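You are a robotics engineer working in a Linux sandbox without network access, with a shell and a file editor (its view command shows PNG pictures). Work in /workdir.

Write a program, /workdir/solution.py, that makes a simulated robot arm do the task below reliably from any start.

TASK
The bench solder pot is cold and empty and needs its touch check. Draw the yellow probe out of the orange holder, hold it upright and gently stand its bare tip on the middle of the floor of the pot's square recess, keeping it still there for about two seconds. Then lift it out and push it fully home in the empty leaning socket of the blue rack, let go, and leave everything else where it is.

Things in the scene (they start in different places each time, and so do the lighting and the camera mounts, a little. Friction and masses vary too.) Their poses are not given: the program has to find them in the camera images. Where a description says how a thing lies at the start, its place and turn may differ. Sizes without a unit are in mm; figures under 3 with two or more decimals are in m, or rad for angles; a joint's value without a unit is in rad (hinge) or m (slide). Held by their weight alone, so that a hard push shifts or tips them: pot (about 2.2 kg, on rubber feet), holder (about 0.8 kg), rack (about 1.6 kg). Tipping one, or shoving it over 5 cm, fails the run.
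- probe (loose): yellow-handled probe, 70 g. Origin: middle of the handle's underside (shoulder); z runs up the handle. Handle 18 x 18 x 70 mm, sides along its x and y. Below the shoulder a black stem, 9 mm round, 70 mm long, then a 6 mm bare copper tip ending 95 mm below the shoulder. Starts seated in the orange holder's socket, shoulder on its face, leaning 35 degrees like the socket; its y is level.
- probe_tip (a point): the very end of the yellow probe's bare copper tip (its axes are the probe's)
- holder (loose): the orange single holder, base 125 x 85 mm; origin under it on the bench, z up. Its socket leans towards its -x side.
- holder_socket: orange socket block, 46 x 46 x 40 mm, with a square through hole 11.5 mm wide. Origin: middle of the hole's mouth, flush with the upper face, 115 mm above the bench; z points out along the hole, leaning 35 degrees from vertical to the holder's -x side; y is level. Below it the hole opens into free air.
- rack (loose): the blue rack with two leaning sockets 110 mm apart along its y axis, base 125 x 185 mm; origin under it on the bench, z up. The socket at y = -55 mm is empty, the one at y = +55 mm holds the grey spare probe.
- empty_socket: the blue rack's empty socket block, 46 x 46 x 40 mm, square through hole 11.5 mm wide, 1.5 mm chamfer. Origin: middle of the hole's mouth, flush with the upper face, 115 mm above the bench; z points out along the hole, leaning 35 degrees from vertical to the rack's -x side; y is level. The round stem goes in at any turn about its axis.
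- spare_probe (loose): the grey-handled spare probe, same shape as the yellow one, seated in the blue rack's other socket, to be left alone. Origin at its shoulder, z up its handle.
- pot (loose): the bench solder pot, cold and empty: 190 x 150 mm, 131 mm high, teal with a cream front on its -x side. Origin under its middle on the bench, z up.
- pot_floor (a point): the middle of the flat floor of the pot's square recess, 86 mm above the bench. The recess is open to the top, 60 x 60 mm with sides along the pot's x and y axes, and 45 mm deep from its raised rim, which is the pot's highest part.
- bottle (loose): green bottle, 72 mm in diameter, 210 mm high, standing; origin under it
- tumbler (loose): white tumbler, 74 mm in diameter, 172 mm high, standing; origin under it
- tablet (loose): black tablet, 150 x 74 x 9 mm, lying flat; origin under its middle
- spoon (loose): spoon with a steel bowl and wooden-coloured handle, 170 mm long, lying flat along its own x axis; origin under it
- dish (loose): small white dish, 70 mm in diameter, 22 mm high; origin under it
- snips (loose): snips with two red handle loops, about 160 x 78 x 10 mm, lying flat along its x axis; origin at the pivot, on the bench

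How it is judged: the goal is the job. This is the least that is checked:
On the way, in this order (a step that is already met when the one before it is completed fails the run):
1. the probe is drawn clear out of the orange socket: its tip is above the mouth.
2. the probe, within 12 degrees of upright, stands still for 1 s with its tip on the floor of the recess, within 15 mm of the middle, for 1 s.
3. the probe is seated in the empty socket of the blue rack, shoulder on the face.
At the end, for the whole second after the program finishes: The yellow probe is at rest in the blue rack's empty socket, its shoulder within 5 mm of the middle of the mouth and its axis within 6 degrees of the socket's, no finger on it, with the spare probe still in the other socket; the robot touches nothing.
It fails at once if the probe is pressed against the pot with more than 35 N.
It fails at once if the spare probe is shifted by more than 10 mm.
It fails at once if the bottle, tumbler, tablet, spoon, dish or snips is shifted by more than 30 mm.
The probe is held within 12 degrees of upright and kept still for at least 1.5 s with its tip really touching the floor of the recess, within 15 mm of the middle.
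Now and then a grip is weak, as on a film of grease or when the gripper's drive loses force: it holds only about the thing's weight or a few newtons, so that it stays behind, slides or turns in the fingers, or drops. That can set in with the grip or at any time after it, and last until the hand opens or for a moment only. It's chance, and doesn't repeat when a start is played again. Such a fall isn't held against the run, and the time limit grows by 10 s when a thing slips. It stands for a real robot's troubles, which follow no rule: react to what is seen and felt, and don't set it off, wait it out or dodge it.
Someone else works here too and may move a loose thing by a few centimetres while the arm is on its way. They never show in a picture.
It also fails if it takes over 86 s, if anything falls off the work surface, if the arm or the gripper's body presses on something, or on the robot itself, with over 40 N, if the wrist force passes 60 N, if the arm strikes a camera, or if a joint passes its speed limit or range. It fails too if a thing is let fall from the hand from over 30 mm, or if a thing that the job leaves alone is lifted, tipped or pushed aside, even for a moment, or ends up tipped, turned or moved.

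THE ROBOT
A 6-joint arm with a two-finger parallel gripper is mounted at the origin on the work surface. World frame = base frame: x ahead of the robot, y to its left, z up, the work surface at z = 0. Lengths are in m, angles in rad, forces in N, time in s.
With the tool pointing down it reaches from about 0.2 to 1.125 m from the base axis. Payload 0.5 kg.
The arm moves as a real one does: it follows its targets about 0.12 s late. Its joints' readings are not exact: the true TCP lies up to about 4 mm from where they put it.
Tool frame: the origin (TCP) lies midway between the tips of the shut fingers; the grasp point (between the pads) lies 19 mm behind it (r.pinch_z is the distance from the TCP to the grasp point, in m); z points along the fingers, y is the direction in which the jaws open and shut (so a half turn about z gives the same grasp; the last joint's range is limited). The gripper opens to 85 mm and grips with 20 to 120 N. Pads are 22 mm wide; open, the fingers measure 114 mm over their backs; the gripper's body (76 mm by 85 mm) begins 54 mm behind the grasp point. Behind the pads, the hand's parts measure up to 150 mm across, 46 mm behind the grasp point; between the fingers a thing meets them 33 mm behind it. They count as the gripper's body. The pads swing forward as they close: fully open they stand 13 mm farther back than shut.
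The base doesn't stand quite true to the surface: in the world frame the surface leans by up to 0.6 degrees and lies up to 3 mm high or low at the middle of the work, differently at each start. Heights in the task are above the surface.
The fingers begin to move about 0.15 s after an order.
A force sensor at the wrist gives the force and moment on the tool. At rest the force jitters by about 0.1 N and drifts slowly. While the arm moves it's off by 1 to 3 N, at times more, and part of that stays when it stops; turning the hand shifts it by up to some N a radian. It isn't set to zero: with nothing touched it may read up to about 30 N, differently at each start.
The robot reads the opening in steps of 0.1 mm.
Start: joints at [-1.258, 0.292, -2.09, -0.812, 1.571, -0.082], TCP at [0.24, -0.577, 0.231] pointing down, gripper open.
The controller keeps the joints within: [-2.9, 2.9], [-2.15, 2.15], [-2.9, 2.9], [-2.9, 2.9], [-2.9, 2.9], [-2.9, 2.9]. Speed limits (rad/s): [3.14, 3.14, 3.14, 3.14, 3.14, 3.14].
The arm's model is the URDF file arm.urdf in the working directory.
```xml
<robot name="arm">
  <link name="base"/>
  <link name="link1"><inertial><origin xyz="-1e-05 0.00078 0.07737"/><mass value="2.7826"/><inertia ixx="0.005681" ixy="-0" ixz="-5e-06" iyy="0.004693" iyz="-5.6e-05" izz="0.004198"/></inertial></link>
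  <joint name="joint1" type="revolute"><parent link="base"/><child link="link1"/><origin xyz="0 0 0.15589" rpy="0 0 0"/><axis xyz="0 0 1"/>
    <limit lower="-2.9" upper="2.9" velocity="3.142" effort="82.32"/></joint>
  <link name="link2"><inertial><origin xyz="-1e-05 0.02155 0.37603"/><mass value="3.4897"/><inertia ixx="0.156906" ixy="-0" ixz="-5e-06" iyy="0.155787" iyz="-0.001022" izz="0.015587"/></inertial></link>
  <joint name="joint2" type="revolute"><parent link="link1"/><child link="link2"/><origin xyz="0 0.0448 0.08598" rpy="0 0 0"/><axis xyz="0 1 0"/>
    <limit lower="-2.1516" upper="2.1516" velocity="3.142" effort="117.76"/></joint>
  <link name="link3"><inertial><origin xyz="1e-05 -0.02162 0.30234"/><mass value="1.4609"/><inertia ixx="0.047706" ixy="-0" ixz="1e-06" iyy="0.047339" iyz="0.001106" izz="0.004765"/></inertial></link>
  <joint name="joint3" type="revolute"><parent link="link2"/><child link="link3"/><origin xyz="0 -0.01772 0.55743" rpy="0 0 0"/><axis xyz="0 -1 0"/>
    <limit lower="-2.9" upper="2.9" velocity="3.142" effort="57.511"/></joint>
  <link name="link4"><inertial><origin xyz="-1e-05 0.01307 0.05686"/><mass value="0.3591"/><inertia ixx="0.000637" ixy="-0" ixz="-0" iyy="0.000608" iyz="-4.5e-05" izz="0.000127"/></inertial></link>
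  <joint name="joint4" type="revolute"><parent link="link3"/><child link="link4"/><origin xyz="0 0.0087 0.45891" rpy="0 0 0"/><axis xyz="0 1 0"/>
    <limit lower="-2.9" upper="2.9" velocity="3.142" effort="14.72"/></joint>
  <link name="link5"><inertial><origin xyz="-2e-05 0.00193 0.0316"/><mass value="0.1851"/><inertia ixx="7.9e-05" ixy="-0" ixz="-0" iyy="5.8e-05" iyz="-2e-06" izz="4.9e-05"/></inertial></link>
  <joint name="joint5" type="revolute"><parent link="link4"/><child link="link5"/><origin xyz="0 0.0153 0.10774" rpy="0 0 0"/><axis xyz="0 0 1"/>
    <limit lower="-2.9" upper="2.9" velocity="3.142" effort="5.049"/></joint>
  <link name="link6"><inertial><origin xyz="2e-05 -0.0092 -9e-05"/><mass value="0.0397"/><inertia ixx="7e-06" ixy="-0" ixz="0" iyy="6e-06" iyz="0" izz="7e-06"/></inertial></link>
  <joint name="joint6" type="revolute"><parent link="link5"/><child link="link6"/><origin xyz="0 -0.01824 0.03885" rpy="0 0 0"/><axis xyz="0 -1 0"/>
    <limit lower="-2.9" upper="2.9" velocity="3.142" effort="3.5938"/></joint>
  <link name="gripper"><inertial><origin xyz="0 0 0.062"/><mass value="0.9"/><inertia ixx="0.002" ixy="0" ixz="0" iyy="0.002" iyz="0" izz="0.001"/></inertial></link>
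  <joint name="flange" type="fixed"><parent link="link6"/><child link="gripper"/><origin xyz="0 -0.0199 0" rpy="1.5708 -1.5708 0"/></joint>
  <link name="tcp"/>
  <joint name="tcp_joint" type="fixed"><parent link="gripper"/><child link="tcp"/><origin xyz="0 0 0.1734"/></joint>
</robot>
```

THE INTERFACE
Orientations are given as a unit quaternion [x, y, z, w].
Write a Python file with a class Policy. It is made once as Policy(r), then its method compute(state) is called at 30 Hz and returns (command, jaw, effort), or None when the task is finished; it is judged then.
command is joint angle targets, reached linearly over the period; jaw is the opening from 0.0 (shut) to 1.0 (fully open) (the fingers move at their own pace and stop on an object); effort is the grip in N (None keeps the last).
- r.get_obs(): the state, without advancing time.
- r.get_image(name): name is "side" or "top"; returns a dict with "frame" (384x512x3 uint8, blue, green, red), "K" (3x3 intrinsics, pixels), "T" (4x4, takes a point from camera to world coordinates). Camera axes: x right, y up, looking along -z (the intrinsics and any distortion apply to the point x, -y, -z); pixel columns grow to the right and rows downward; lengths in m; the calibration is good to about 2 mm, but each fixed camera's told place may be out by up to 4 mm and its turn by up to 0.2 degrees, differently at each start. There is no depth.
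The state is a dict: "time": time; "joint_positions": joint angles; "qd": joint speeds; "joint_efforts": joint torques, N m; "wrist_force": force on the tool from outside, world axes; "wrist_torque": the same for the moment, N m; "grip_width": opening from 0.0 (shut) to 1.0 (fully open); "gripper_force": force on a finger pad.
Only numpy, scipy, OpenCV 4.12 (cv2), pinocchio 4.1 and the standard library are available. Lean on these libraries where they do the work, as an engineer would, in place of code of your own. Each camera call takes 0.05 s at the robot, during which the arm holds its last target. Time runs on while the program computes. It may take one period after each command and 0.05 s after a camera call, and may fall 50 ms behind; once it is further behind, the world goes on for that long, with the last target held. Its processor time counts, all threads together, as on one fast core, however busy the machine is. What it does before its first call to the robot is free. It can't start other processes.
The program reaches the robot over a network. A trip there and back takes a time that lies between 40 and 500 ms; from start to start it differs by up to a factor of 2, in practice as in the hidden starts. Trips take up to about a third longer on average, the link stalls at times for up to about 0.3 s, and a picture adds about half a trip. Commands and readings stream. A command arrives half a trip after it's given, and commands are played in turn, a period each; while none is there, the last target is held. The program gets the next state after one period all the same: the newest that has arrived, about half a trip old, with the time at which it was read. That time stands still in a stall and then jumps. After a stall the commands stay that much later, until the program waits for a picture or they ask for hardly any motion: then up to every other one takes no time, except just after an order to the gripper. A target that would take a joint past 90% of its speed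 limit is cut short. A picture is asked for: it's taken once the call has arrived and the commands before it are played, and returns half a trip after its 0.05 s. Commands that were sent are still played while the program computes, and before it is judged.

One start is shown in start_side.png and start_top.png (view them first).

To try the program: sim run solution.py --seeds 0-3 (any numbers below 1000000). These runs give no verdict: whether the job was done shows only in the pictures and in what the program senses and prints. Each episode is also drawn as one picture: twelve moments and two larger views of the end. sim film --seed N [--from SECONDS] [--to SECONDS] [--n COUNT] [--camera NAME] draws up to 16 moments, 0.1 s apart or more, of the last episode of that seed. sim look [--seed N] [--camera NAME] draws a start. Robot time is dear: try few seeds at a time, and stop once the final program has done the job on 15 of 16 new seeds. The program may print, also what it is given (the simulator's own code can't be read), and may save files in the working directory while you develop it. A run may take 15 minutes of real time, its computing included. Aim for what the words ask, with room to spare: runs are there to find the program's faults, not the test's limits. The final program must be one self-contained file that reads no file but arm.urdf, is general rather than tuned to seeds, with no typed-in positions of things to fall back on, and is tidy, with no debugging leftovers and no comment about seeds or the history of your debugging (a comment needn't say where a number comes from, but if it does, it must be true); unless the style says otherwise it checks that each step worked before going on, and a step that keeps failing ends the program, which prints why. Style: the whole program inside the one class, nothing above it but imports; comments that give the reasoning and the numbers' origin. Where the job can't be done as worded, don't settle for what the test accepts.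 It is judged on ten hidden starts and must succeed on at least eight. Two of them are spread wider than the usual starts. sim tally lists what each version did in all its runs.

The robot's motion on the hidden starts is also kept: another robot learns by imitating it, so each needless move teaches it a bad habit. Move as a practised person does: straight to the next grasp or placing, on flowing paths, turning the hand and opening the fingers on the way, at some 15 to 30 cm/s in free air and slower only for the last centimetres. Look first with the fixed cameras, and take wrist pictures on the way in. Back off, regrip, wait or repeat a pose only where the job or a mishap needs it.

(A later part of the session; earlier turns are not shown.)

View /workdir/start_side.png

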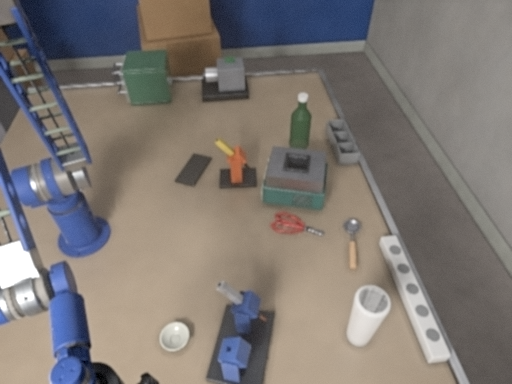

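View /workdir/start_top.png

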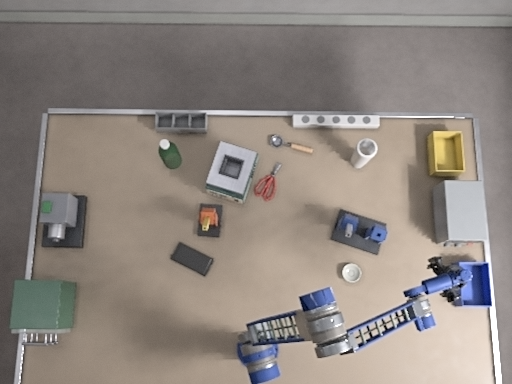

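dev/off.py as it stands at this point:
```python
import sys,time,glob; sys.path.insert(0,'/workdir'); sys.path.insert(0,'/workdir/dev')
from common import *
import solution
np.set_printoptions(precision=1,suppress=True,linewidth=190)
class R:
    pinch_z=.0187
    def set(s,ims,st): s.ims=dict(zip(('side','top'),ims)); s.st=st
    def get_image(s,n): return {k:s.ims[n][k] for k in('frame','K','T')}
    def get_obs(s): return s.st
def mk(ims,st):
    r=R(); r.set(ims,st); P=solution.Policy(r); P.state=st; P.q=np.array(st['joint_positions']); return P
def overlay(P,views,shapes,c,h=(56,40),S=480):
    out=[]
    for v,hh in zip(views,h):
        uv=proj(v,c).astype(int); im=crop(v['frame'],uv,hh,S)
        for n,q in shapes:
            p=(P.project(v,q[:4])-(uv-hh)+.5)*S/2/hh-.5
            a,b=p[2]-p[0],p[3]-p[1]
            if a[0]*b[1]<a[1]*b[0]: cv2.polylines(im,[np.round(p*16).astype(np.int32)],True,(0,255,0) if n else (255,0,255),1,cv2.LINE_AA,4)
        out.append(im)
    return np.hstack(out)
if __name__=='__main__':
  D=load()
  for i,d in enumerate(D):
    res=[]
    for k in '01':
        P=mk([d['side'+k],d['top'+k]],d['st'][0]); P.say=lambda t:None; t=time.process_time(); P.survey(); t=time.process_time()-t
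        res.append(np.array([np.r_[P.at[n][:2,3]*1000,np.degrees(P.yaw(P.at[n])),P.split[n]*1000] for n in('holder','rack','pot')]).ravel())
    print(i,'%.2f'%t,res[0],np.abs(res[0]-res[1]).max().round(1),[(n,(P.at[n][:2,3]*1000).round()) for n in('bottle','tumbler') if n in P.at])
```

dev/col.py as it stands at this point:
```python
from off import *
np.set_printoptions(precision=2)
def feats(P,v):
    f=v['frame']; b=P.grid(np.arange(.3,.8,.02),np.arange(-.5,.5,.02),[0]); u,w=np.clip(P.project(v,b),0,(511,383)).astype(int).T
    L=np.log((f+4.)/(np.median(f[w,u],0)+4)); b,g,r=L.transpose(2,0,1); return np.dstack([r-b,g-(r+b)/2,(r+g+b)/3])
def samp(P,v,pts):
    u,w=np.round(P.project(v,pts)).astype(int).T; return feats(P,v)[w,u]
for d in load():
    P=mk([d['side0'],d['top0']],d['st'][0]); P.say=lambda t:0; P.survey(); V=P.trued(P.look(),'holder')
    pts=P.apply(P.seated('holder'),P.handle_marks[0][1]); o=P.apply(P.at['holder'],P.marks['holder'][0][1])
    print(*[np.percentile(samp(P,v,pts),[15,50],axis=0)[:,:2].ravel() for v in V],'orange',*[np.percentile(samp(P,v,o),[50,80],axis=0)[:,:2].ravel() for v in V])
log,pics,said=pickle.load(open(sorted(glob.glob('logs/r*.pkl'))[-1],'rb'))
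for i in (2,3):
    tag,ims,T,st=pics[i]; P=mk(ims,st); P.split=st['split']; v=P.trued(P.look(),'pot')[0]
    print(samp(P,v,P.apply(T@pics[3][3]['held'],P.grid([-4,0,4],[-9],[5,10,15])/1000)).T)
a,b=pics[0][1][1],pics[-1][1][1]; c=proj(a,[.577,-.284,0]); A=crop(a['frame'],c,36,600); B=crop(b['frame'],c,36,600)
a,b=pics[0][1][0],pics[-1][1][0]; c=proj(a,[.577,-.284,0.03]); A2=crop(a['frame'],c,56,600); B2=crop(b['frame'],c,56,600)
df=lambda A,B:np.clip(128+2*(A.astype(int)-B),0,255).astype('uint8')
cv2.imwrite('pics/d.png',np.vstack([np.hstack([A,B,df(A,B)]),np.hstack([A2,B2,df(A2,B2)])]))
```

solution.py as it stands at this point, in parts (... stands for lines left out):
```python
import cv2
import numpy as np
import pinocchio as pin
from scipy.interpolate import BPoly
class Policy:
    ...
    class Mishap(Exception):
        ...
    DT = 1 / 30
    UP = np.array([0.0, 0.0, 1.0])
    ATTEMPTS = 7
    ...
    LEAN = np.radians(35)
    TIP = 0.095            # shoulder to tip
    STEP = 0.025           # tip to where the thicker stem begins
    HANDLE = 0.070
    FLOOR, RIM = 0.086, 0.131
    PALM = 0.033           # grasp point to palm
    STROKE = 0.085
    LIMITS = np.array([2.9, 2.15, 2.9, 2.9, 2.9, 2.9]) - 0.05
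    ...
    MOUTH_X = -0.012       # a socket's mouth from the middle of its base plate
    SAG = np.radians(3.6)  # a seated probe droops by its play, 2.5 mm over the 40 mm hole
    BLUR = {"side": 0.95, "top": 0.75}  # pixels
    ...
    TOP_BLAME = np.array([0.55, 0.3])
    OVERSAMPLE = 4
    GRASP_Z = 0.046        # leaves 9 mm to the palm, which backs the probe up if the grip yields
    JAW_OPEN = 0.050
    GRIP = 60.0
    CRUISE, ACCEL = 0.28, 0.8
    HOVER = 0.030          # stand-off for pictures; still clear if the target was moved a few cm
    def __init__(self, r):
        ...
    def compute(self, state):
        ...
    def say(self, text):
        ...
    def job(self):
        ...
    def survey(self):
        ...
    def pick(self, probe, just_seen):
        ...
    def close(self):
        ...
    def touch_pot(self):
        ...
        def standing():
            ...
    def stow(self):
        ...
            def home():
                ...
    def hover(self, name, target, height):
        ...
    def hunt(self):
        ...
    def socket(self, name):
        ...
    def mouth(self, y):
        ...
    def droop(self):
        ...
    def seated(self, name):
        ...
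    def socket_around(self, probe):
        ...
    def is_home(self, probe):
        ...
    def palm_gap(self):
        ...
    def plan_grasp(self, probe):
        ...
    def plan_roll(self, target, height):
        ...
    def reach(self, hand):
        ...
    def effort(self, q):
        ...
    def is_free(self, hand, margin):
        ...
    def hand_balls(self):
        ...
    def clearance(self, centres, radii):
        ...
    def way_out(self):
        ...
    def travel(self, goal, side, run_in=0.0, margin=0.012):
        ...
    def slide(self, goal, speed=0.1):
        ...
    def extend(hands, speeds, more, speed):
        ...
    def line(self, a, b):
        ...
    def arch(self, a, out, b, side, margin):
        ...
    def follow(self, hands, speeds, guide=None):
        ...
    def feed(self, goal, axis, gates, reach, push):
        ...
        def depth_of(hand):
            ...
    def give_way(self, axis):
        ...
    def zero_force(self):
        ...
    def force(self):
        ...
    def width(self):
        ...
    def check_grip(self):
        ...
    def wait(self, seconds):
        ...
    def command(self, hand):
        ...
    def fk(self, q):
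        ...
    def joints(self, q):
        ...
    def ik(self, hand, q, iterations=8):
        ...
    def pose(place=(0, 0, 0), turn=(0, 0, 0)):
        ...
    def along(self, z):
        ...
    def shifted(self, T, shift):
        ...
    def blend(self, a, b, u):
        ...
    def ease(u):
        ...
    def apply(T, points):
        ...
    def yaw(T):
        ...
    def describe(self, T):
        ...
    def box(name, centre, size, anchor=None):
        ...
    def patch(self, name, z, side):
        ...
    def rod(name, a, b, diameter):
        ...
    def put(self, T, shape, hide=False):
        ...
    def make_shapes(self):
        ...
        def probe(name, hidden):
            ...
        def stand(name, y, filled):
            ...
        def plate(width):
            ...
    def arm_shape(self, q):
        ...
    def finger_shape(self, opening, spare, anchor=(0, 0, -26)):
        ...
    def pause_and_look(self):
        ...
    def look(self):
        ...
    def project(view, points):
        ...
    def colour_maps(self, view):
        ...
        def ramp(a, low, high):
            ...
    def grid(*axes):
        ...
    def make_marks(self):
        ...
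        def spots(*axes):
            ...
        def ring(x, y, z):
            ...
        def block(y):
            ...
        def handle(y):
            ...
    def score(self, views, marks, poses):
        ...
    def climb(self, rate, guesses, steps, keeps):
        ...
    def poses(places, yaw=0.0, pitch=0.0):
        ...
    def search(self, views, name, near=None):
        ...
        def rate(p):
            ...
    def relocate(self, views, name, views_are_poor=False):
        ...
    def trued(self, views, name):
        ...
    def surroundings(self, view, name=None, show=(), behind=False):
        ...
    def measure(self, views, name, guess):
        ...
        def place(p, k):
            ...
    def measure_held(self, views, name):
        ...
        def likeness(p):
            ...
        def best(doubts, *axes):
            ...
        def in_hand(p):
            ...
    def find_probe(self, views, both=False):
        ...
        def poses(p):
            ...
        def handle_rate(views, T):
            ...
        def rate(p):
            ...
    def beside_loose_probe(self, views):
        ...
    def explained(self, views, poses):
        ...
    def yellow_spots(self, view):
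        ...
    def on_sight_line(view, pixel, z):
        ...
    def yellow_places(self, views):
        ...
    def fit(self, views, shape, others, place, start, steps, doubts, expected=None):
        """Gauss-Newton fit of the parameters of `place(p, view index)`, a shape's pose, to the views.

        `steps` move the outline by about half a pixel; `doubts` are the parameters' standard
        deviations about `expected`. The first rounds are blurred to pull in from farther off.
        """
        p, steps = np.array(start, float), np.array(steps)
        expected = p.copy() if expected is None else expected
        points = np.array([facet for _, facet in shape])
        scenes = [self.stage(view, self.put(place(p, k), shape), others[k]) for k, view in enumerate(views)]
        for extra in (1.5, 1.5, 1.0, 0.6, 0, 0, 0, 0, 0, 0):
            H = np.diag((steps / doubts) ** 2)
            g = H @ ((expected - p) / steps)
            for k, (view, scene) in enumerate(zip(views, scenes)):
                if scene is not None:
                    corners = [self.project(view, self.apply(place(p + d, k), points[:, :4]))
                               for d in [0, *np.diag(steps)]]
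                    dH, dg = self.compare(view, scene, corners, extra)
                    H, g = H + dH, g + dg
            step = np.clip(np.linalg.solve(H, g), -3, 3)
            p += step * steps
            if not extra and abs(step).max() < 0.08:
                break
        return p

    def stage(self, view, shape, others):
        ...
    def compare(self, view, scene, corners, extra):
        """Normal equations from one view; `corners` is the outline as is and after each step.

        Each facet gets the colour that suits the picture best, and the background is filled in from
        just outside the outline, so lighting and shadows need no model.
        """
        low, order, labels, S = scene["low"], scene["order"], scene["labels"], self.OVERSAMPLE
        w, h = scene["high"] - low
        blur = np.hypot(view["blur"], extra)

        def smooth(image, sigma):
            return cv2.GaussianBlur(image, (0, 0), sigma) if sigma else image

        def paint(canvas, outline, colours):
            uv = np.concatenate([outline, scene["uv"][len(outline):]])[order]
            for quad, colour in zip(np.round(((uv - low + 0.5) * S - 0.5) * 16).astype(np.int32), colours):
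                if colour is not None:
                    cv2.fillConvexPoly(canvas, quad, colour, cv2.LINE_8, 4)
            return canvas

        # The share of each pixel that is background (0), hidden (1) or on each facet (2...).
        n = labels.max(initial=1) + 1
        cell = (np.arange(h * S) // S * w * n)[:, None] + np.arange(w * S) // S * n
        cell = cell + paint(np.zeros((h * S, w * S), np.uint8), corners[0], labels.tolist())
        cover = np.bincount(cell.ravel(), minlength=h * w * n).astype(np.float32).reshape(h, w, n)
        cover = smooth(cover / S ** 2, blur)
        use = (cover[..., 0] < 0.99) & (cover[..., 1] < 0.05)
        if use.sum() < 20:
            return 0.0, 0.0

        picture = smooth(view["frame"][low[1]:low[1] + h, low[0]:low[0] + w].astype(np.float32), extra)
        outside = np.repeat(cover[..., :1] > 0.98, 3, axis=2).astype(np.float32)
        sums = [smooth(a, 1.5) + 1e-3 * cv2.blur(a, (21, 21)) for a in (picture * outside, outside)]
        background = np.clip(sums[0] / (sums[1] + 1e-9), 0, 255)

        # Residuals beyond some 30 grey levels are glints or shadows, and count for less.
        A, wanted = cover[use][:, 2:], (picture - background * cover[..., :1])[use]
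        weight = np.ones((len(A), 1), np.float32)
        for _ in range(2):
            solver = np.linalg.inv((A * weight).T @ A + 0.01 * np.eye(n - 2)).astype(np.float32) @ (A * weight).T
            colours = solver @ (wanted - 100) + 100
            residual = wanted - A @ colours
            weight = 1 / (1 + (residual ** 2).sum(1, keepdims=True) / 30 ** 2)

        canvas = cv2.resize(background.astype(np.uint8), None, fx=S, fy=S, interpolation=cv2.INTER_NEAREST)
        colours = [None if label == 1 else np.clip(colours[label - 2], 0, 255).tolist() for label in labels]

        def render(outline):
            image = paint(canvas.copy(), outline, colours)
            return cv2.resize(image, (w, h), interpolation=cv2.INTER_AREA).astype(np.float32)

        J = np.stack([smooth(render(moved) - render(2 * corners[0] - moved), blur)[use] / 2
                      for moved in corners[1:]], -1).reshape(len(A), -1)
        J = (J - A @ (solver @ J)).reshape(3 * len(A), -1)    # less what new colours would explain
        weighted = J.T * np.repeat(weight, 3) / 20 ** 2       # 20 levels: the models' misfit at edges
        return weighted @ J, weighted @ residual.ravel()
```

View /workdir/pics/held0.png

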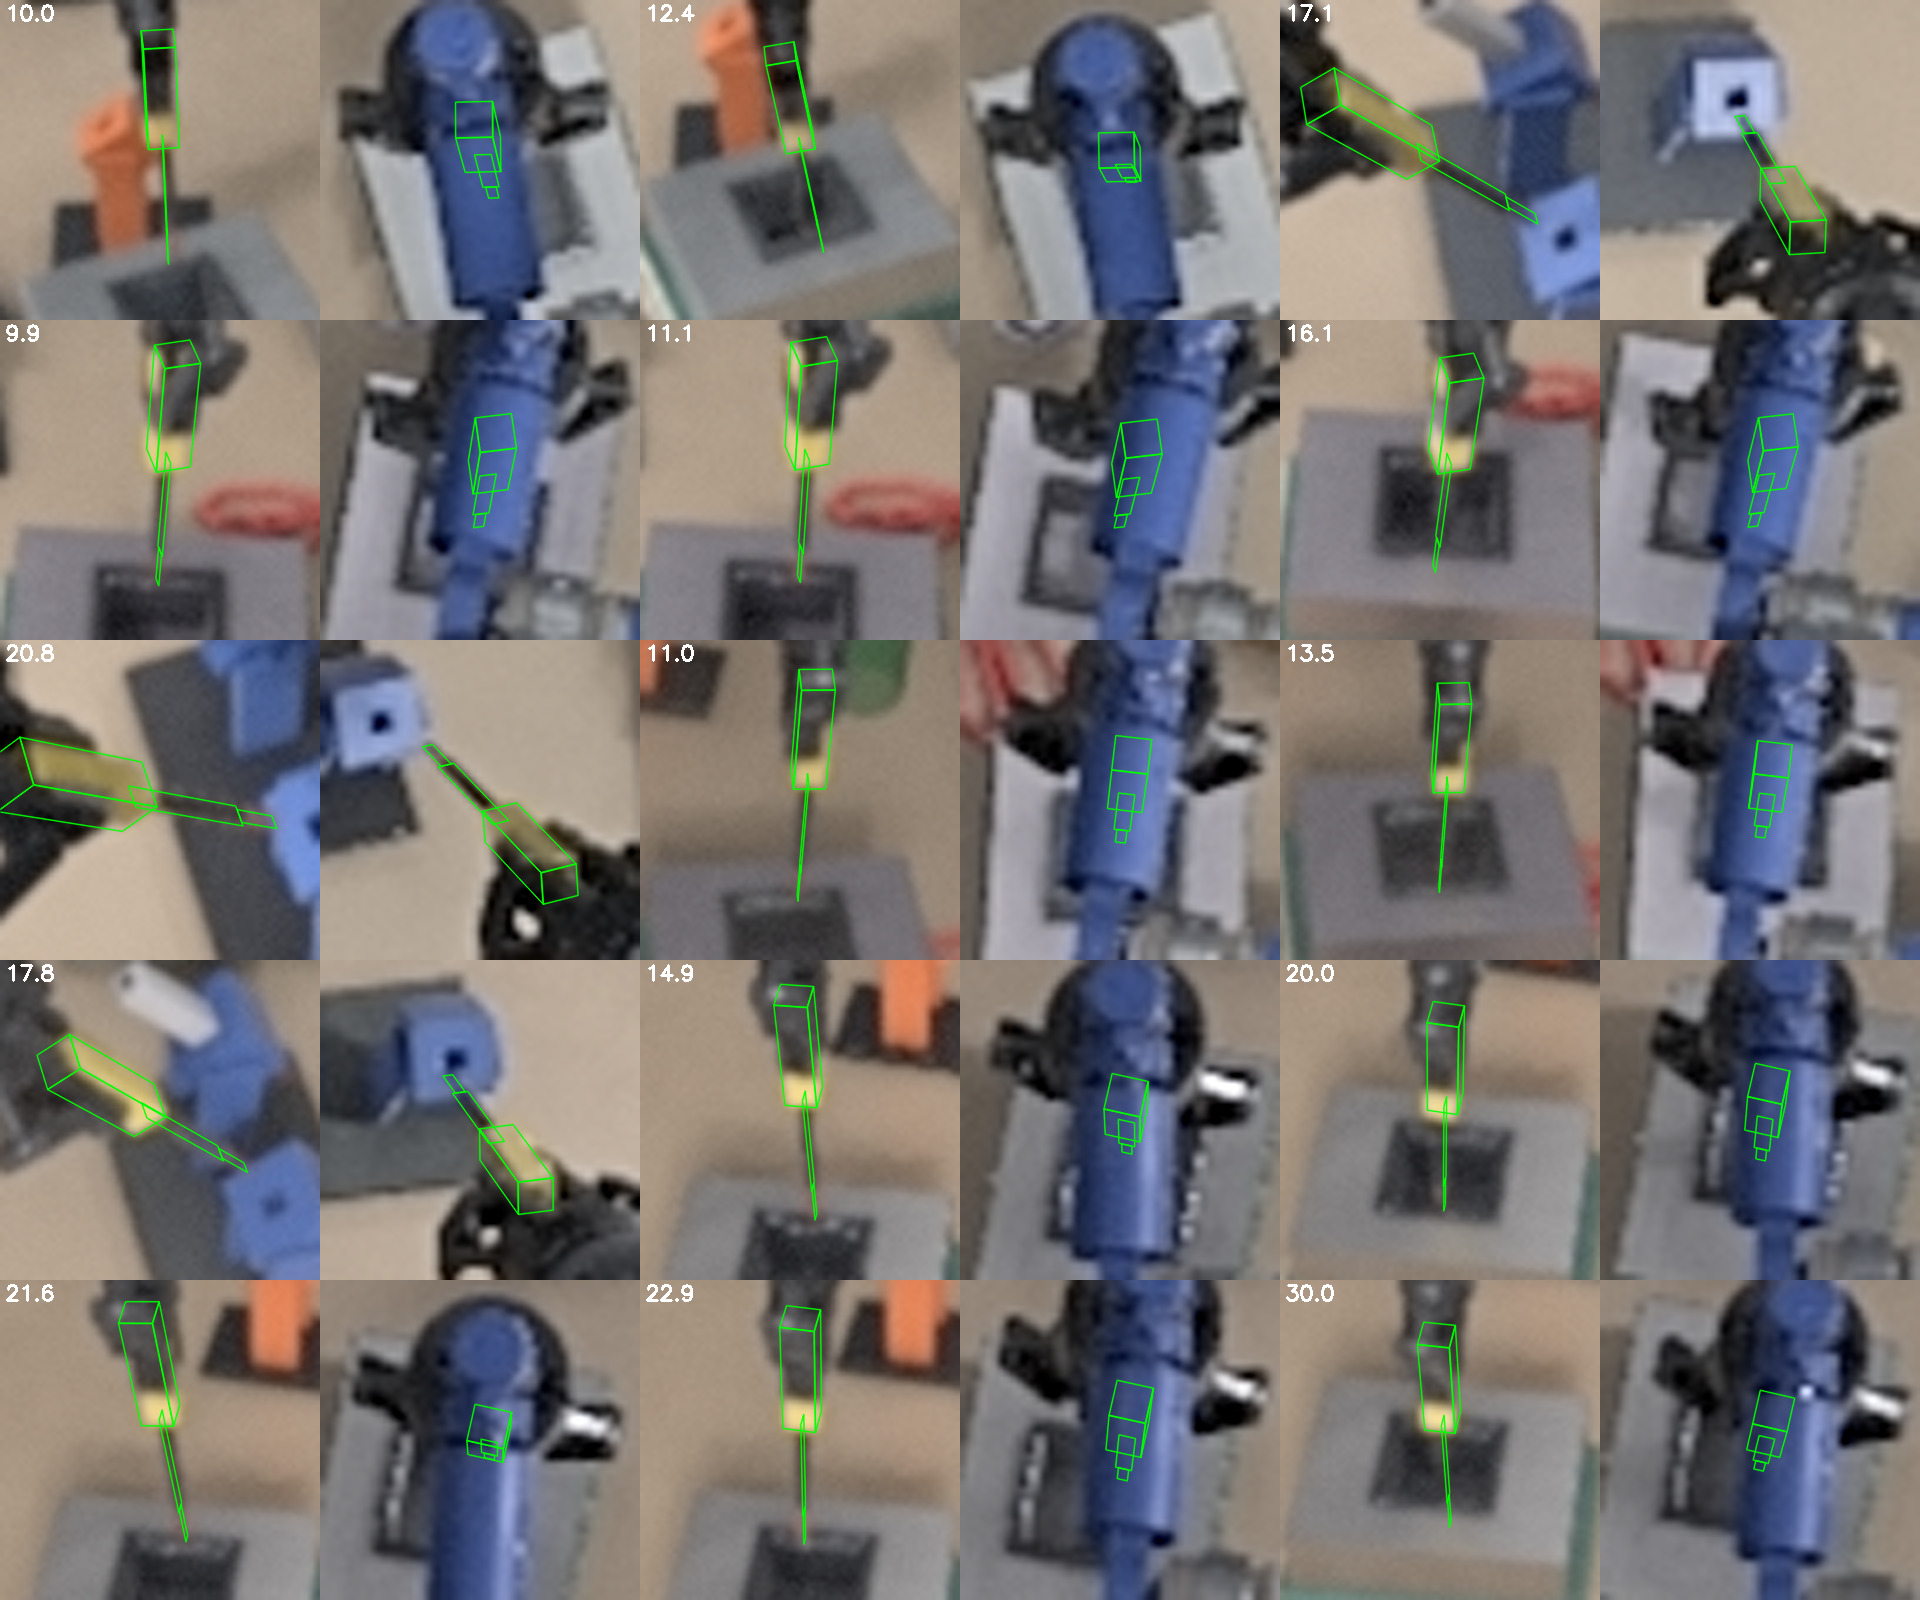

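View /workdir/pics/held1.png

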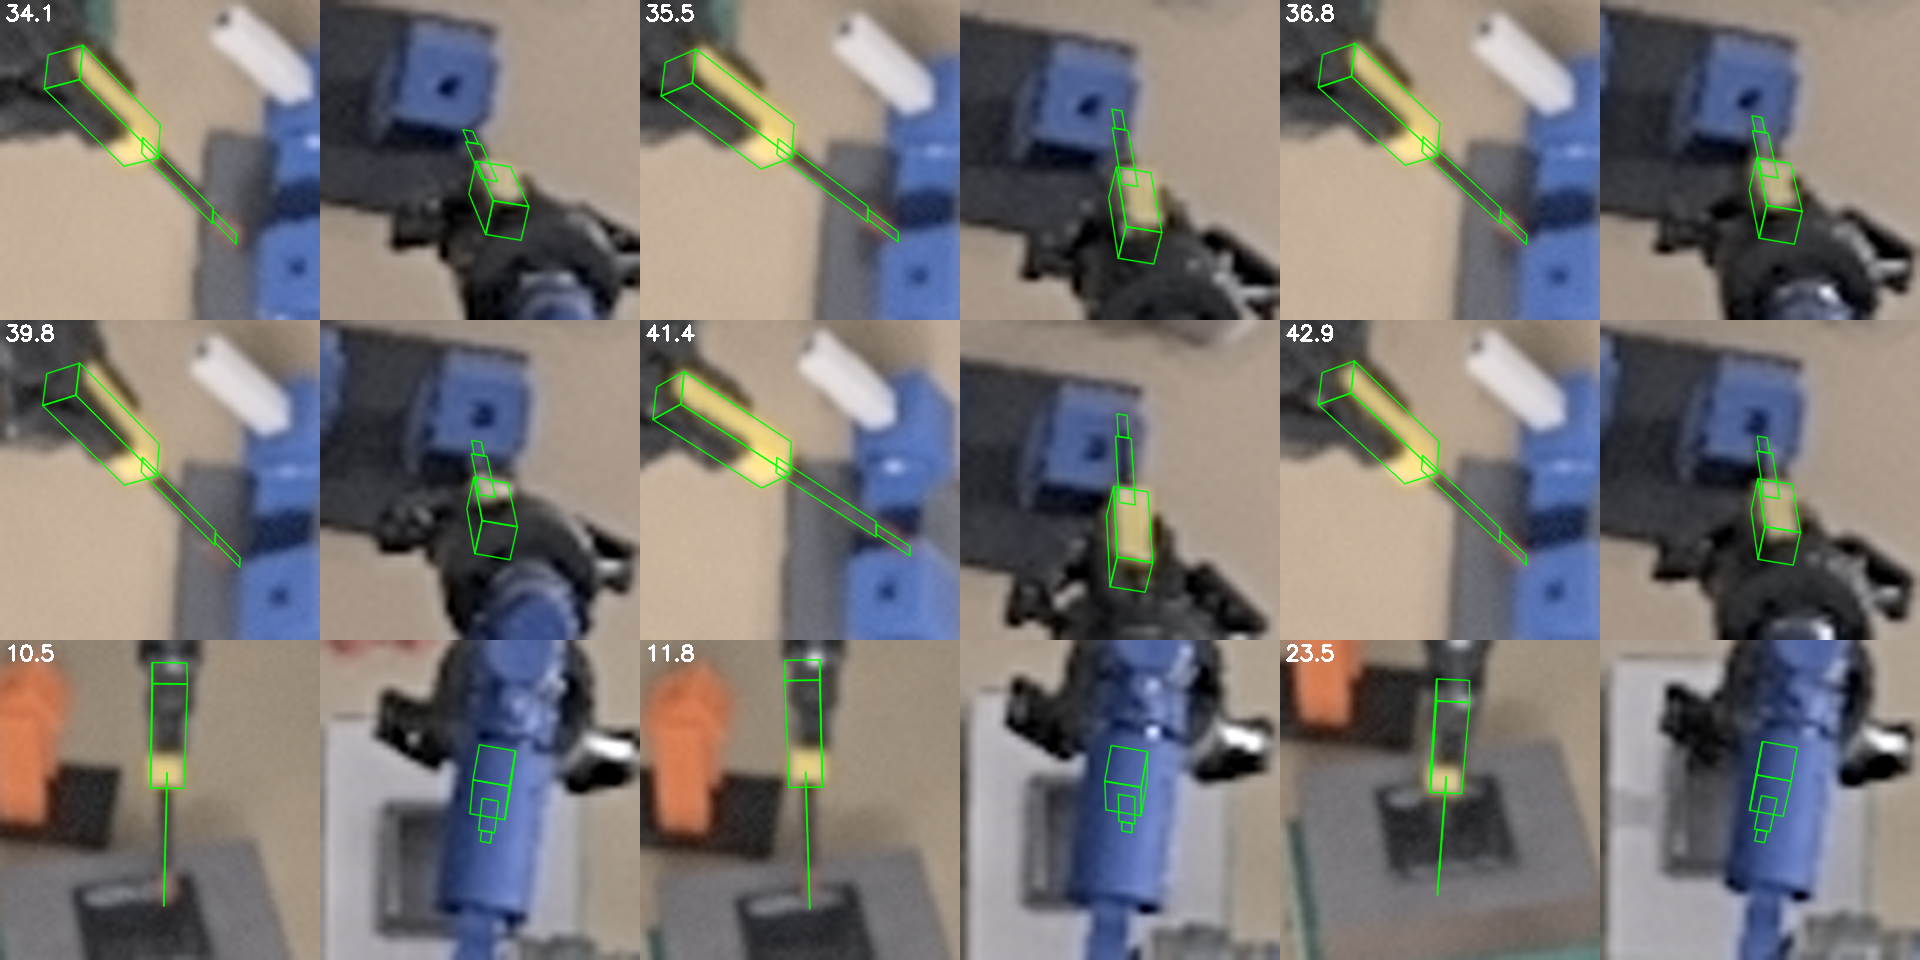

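```bash
cd /workdir; cat > dev/dbg.py <<'E'
from off import *
import re
src=open('solution.py').read().replace("        J = np.stack([smooth(render","        self.dump.append((view['name'],extra,picture,smooth(render(corners[0]),blur),use,background,view['colours']['stem'][low[1]:low[1]+h,low[0]:low[0]+w]))\n        J = np.stack([smooth(render").replace("            p += step * steps\n","            p += step * steps; self.tr.append(p.copy())\n")
ns={}; exec(src,ns); solution.Policy=ns['Policy']; solution.Policy.dump=[]; solution.Policy.tr=[]
rows=[]
for f,tg in [('r1799215435285713','11.8'),('r1799215190933203','10.0'),('r1799215413787596','36.8'),('r1799215413787596','39.8')]:
  log,pics,said=pickle.load(open(f'logs/{f}.pkl','rb'))
  P=mk(pics[0][1],pics[0][3]); P.look()
  for i,(tag,ims,T,st) in enumerate(pics):
    if tag!=tg: continue
    P.r.set(ims,st); P.state=st; P.at=dict(st['at']); P.split=dict(st['split']); P.held=st['held']; views=P.look()
    for v,im in zip(views,ims): v['hand']=im['hand']
    c=T[:3,3]+T[:3,2]*.1
    name=min(P.split,key=lambda n:np.linalg.norm(P.at[n][:2,3]-c[:2])); ok=P.relocate(views,name)
    P.grasped=P.pose((0,0,.0273),(0,np.pi,0)); P.dump=[];P.tr=[]; P.measure_held(views,name); print(np.array(P.tr)*1000)
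    for nm in('side','top'):
        d=[x for x in P.dump if x[0]==nm]
        if not d: continue
        o=[]
        for x in (d[0],d[-1]): o+=[x[2],x[3]*(.5+.5*x[4][...,None])]
        o+=[x[5],np.dstack([x[6]*255]*3)]
        rows.append(np.hstack([cv2.resize(np.clip(a,0,255).astype('uint8'),(300,300),interpolation=cv2.INTER_NEAREST) for a in o]))
cv2.imwrite('pics/d.png',np.vstack(rows))
E
python dev/dbg.py
```

View /workdir/pics/d.png

```text
[[ -0.7   5.6   1.2 -10.6  -8.4]
 [ -0.4   5.2   2.5  -8.4  -7.2]
 [ -1.1   4.1   2.6   1.  -11. ]
 [ -1.5   2.8   3.    5.  -14.2]
 [ -1.8   4.1   1.2   8.9 -13.6]
 [ -2.6   6.5  -1.7  17.7 -15.3]
 [ -3.2   7.   -2.7  23.8 -16.5]
 [ -3.    7.6  -3.8  22.7 -19.5]
 [ -3.2   3.1   0.7  25.7 -18. ]
 [ -3.4   0.4   2.9  28.2 -18.9]]
[[  1.2  -4.5  -4.3   1.4   0.9]
 [  1.2  -4.2  -5.9 -10.6   1.9]
 [  2.4  -5.8  -4.2 -31.    0.7]
 [  3.5  -6.   -4.1 -44.6   0.5]
 [  4.1  -4.4  -5.3 -51.8  -0.5]
 [  4.2  -2.6  -6.1 -53.6   0. ]
 [  4.4  -4.7  -4.7 -56.4   0.1]
 [  4.2  -5.1  -4.2 -54.2  -0.3]
 [  4.4  -5.1  -4.5 -55.6  -0.2]
 [  4.1  -6.1  -3.2 -52.7  -0.4]]
[[ 0.1 -1.4  0.5 36.9  3.4]
 [ 1.8 -1.7 -0.6 18.4 -1.7]
 [ 1.9 -1.1 -0.2 15.4  7.9]
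 [ 2.1 -0.6 -0.6 22.8  5.3]
 [ 1.8 -0.4 -0.5 30.9  5.1]
 [ 1.8 -0.  -0.7 35.3  6.3]
 [ 2.5 -0.5 -0.7 28.2 -2. ]
 [ 2.6  0.2 -1.1 29.7  4.3]
 [ 2.4  0.1 -0.7 32.   4. ]
 [ 2.1 -0.1 -0.6 35.6  2.4]]
[[  0.8  -0.9   0.2  65.8   4.4]
 [ -2.9  -1.8   0.2 100.2   3.5]
 [ -3.1  -2.8   1.9  97.2  -1.1]
 [ -2.6  -2.6   3.   94.8   0.2]
 [ -1.8  -2.7   3.4  84.6   0.5]
 [ -1.6  -2.5   3.2  82.6   0.4]
 [ -1.8  -2.5   3.2  86.3   0.1]
 [ -1.9  -2.7   3.5  86.5  -0.9]
 [ -1.8  -2.4   3.   87.1  -1.5]
 [ -1.5  -2.3   3.2  82.4   2. ]]
```

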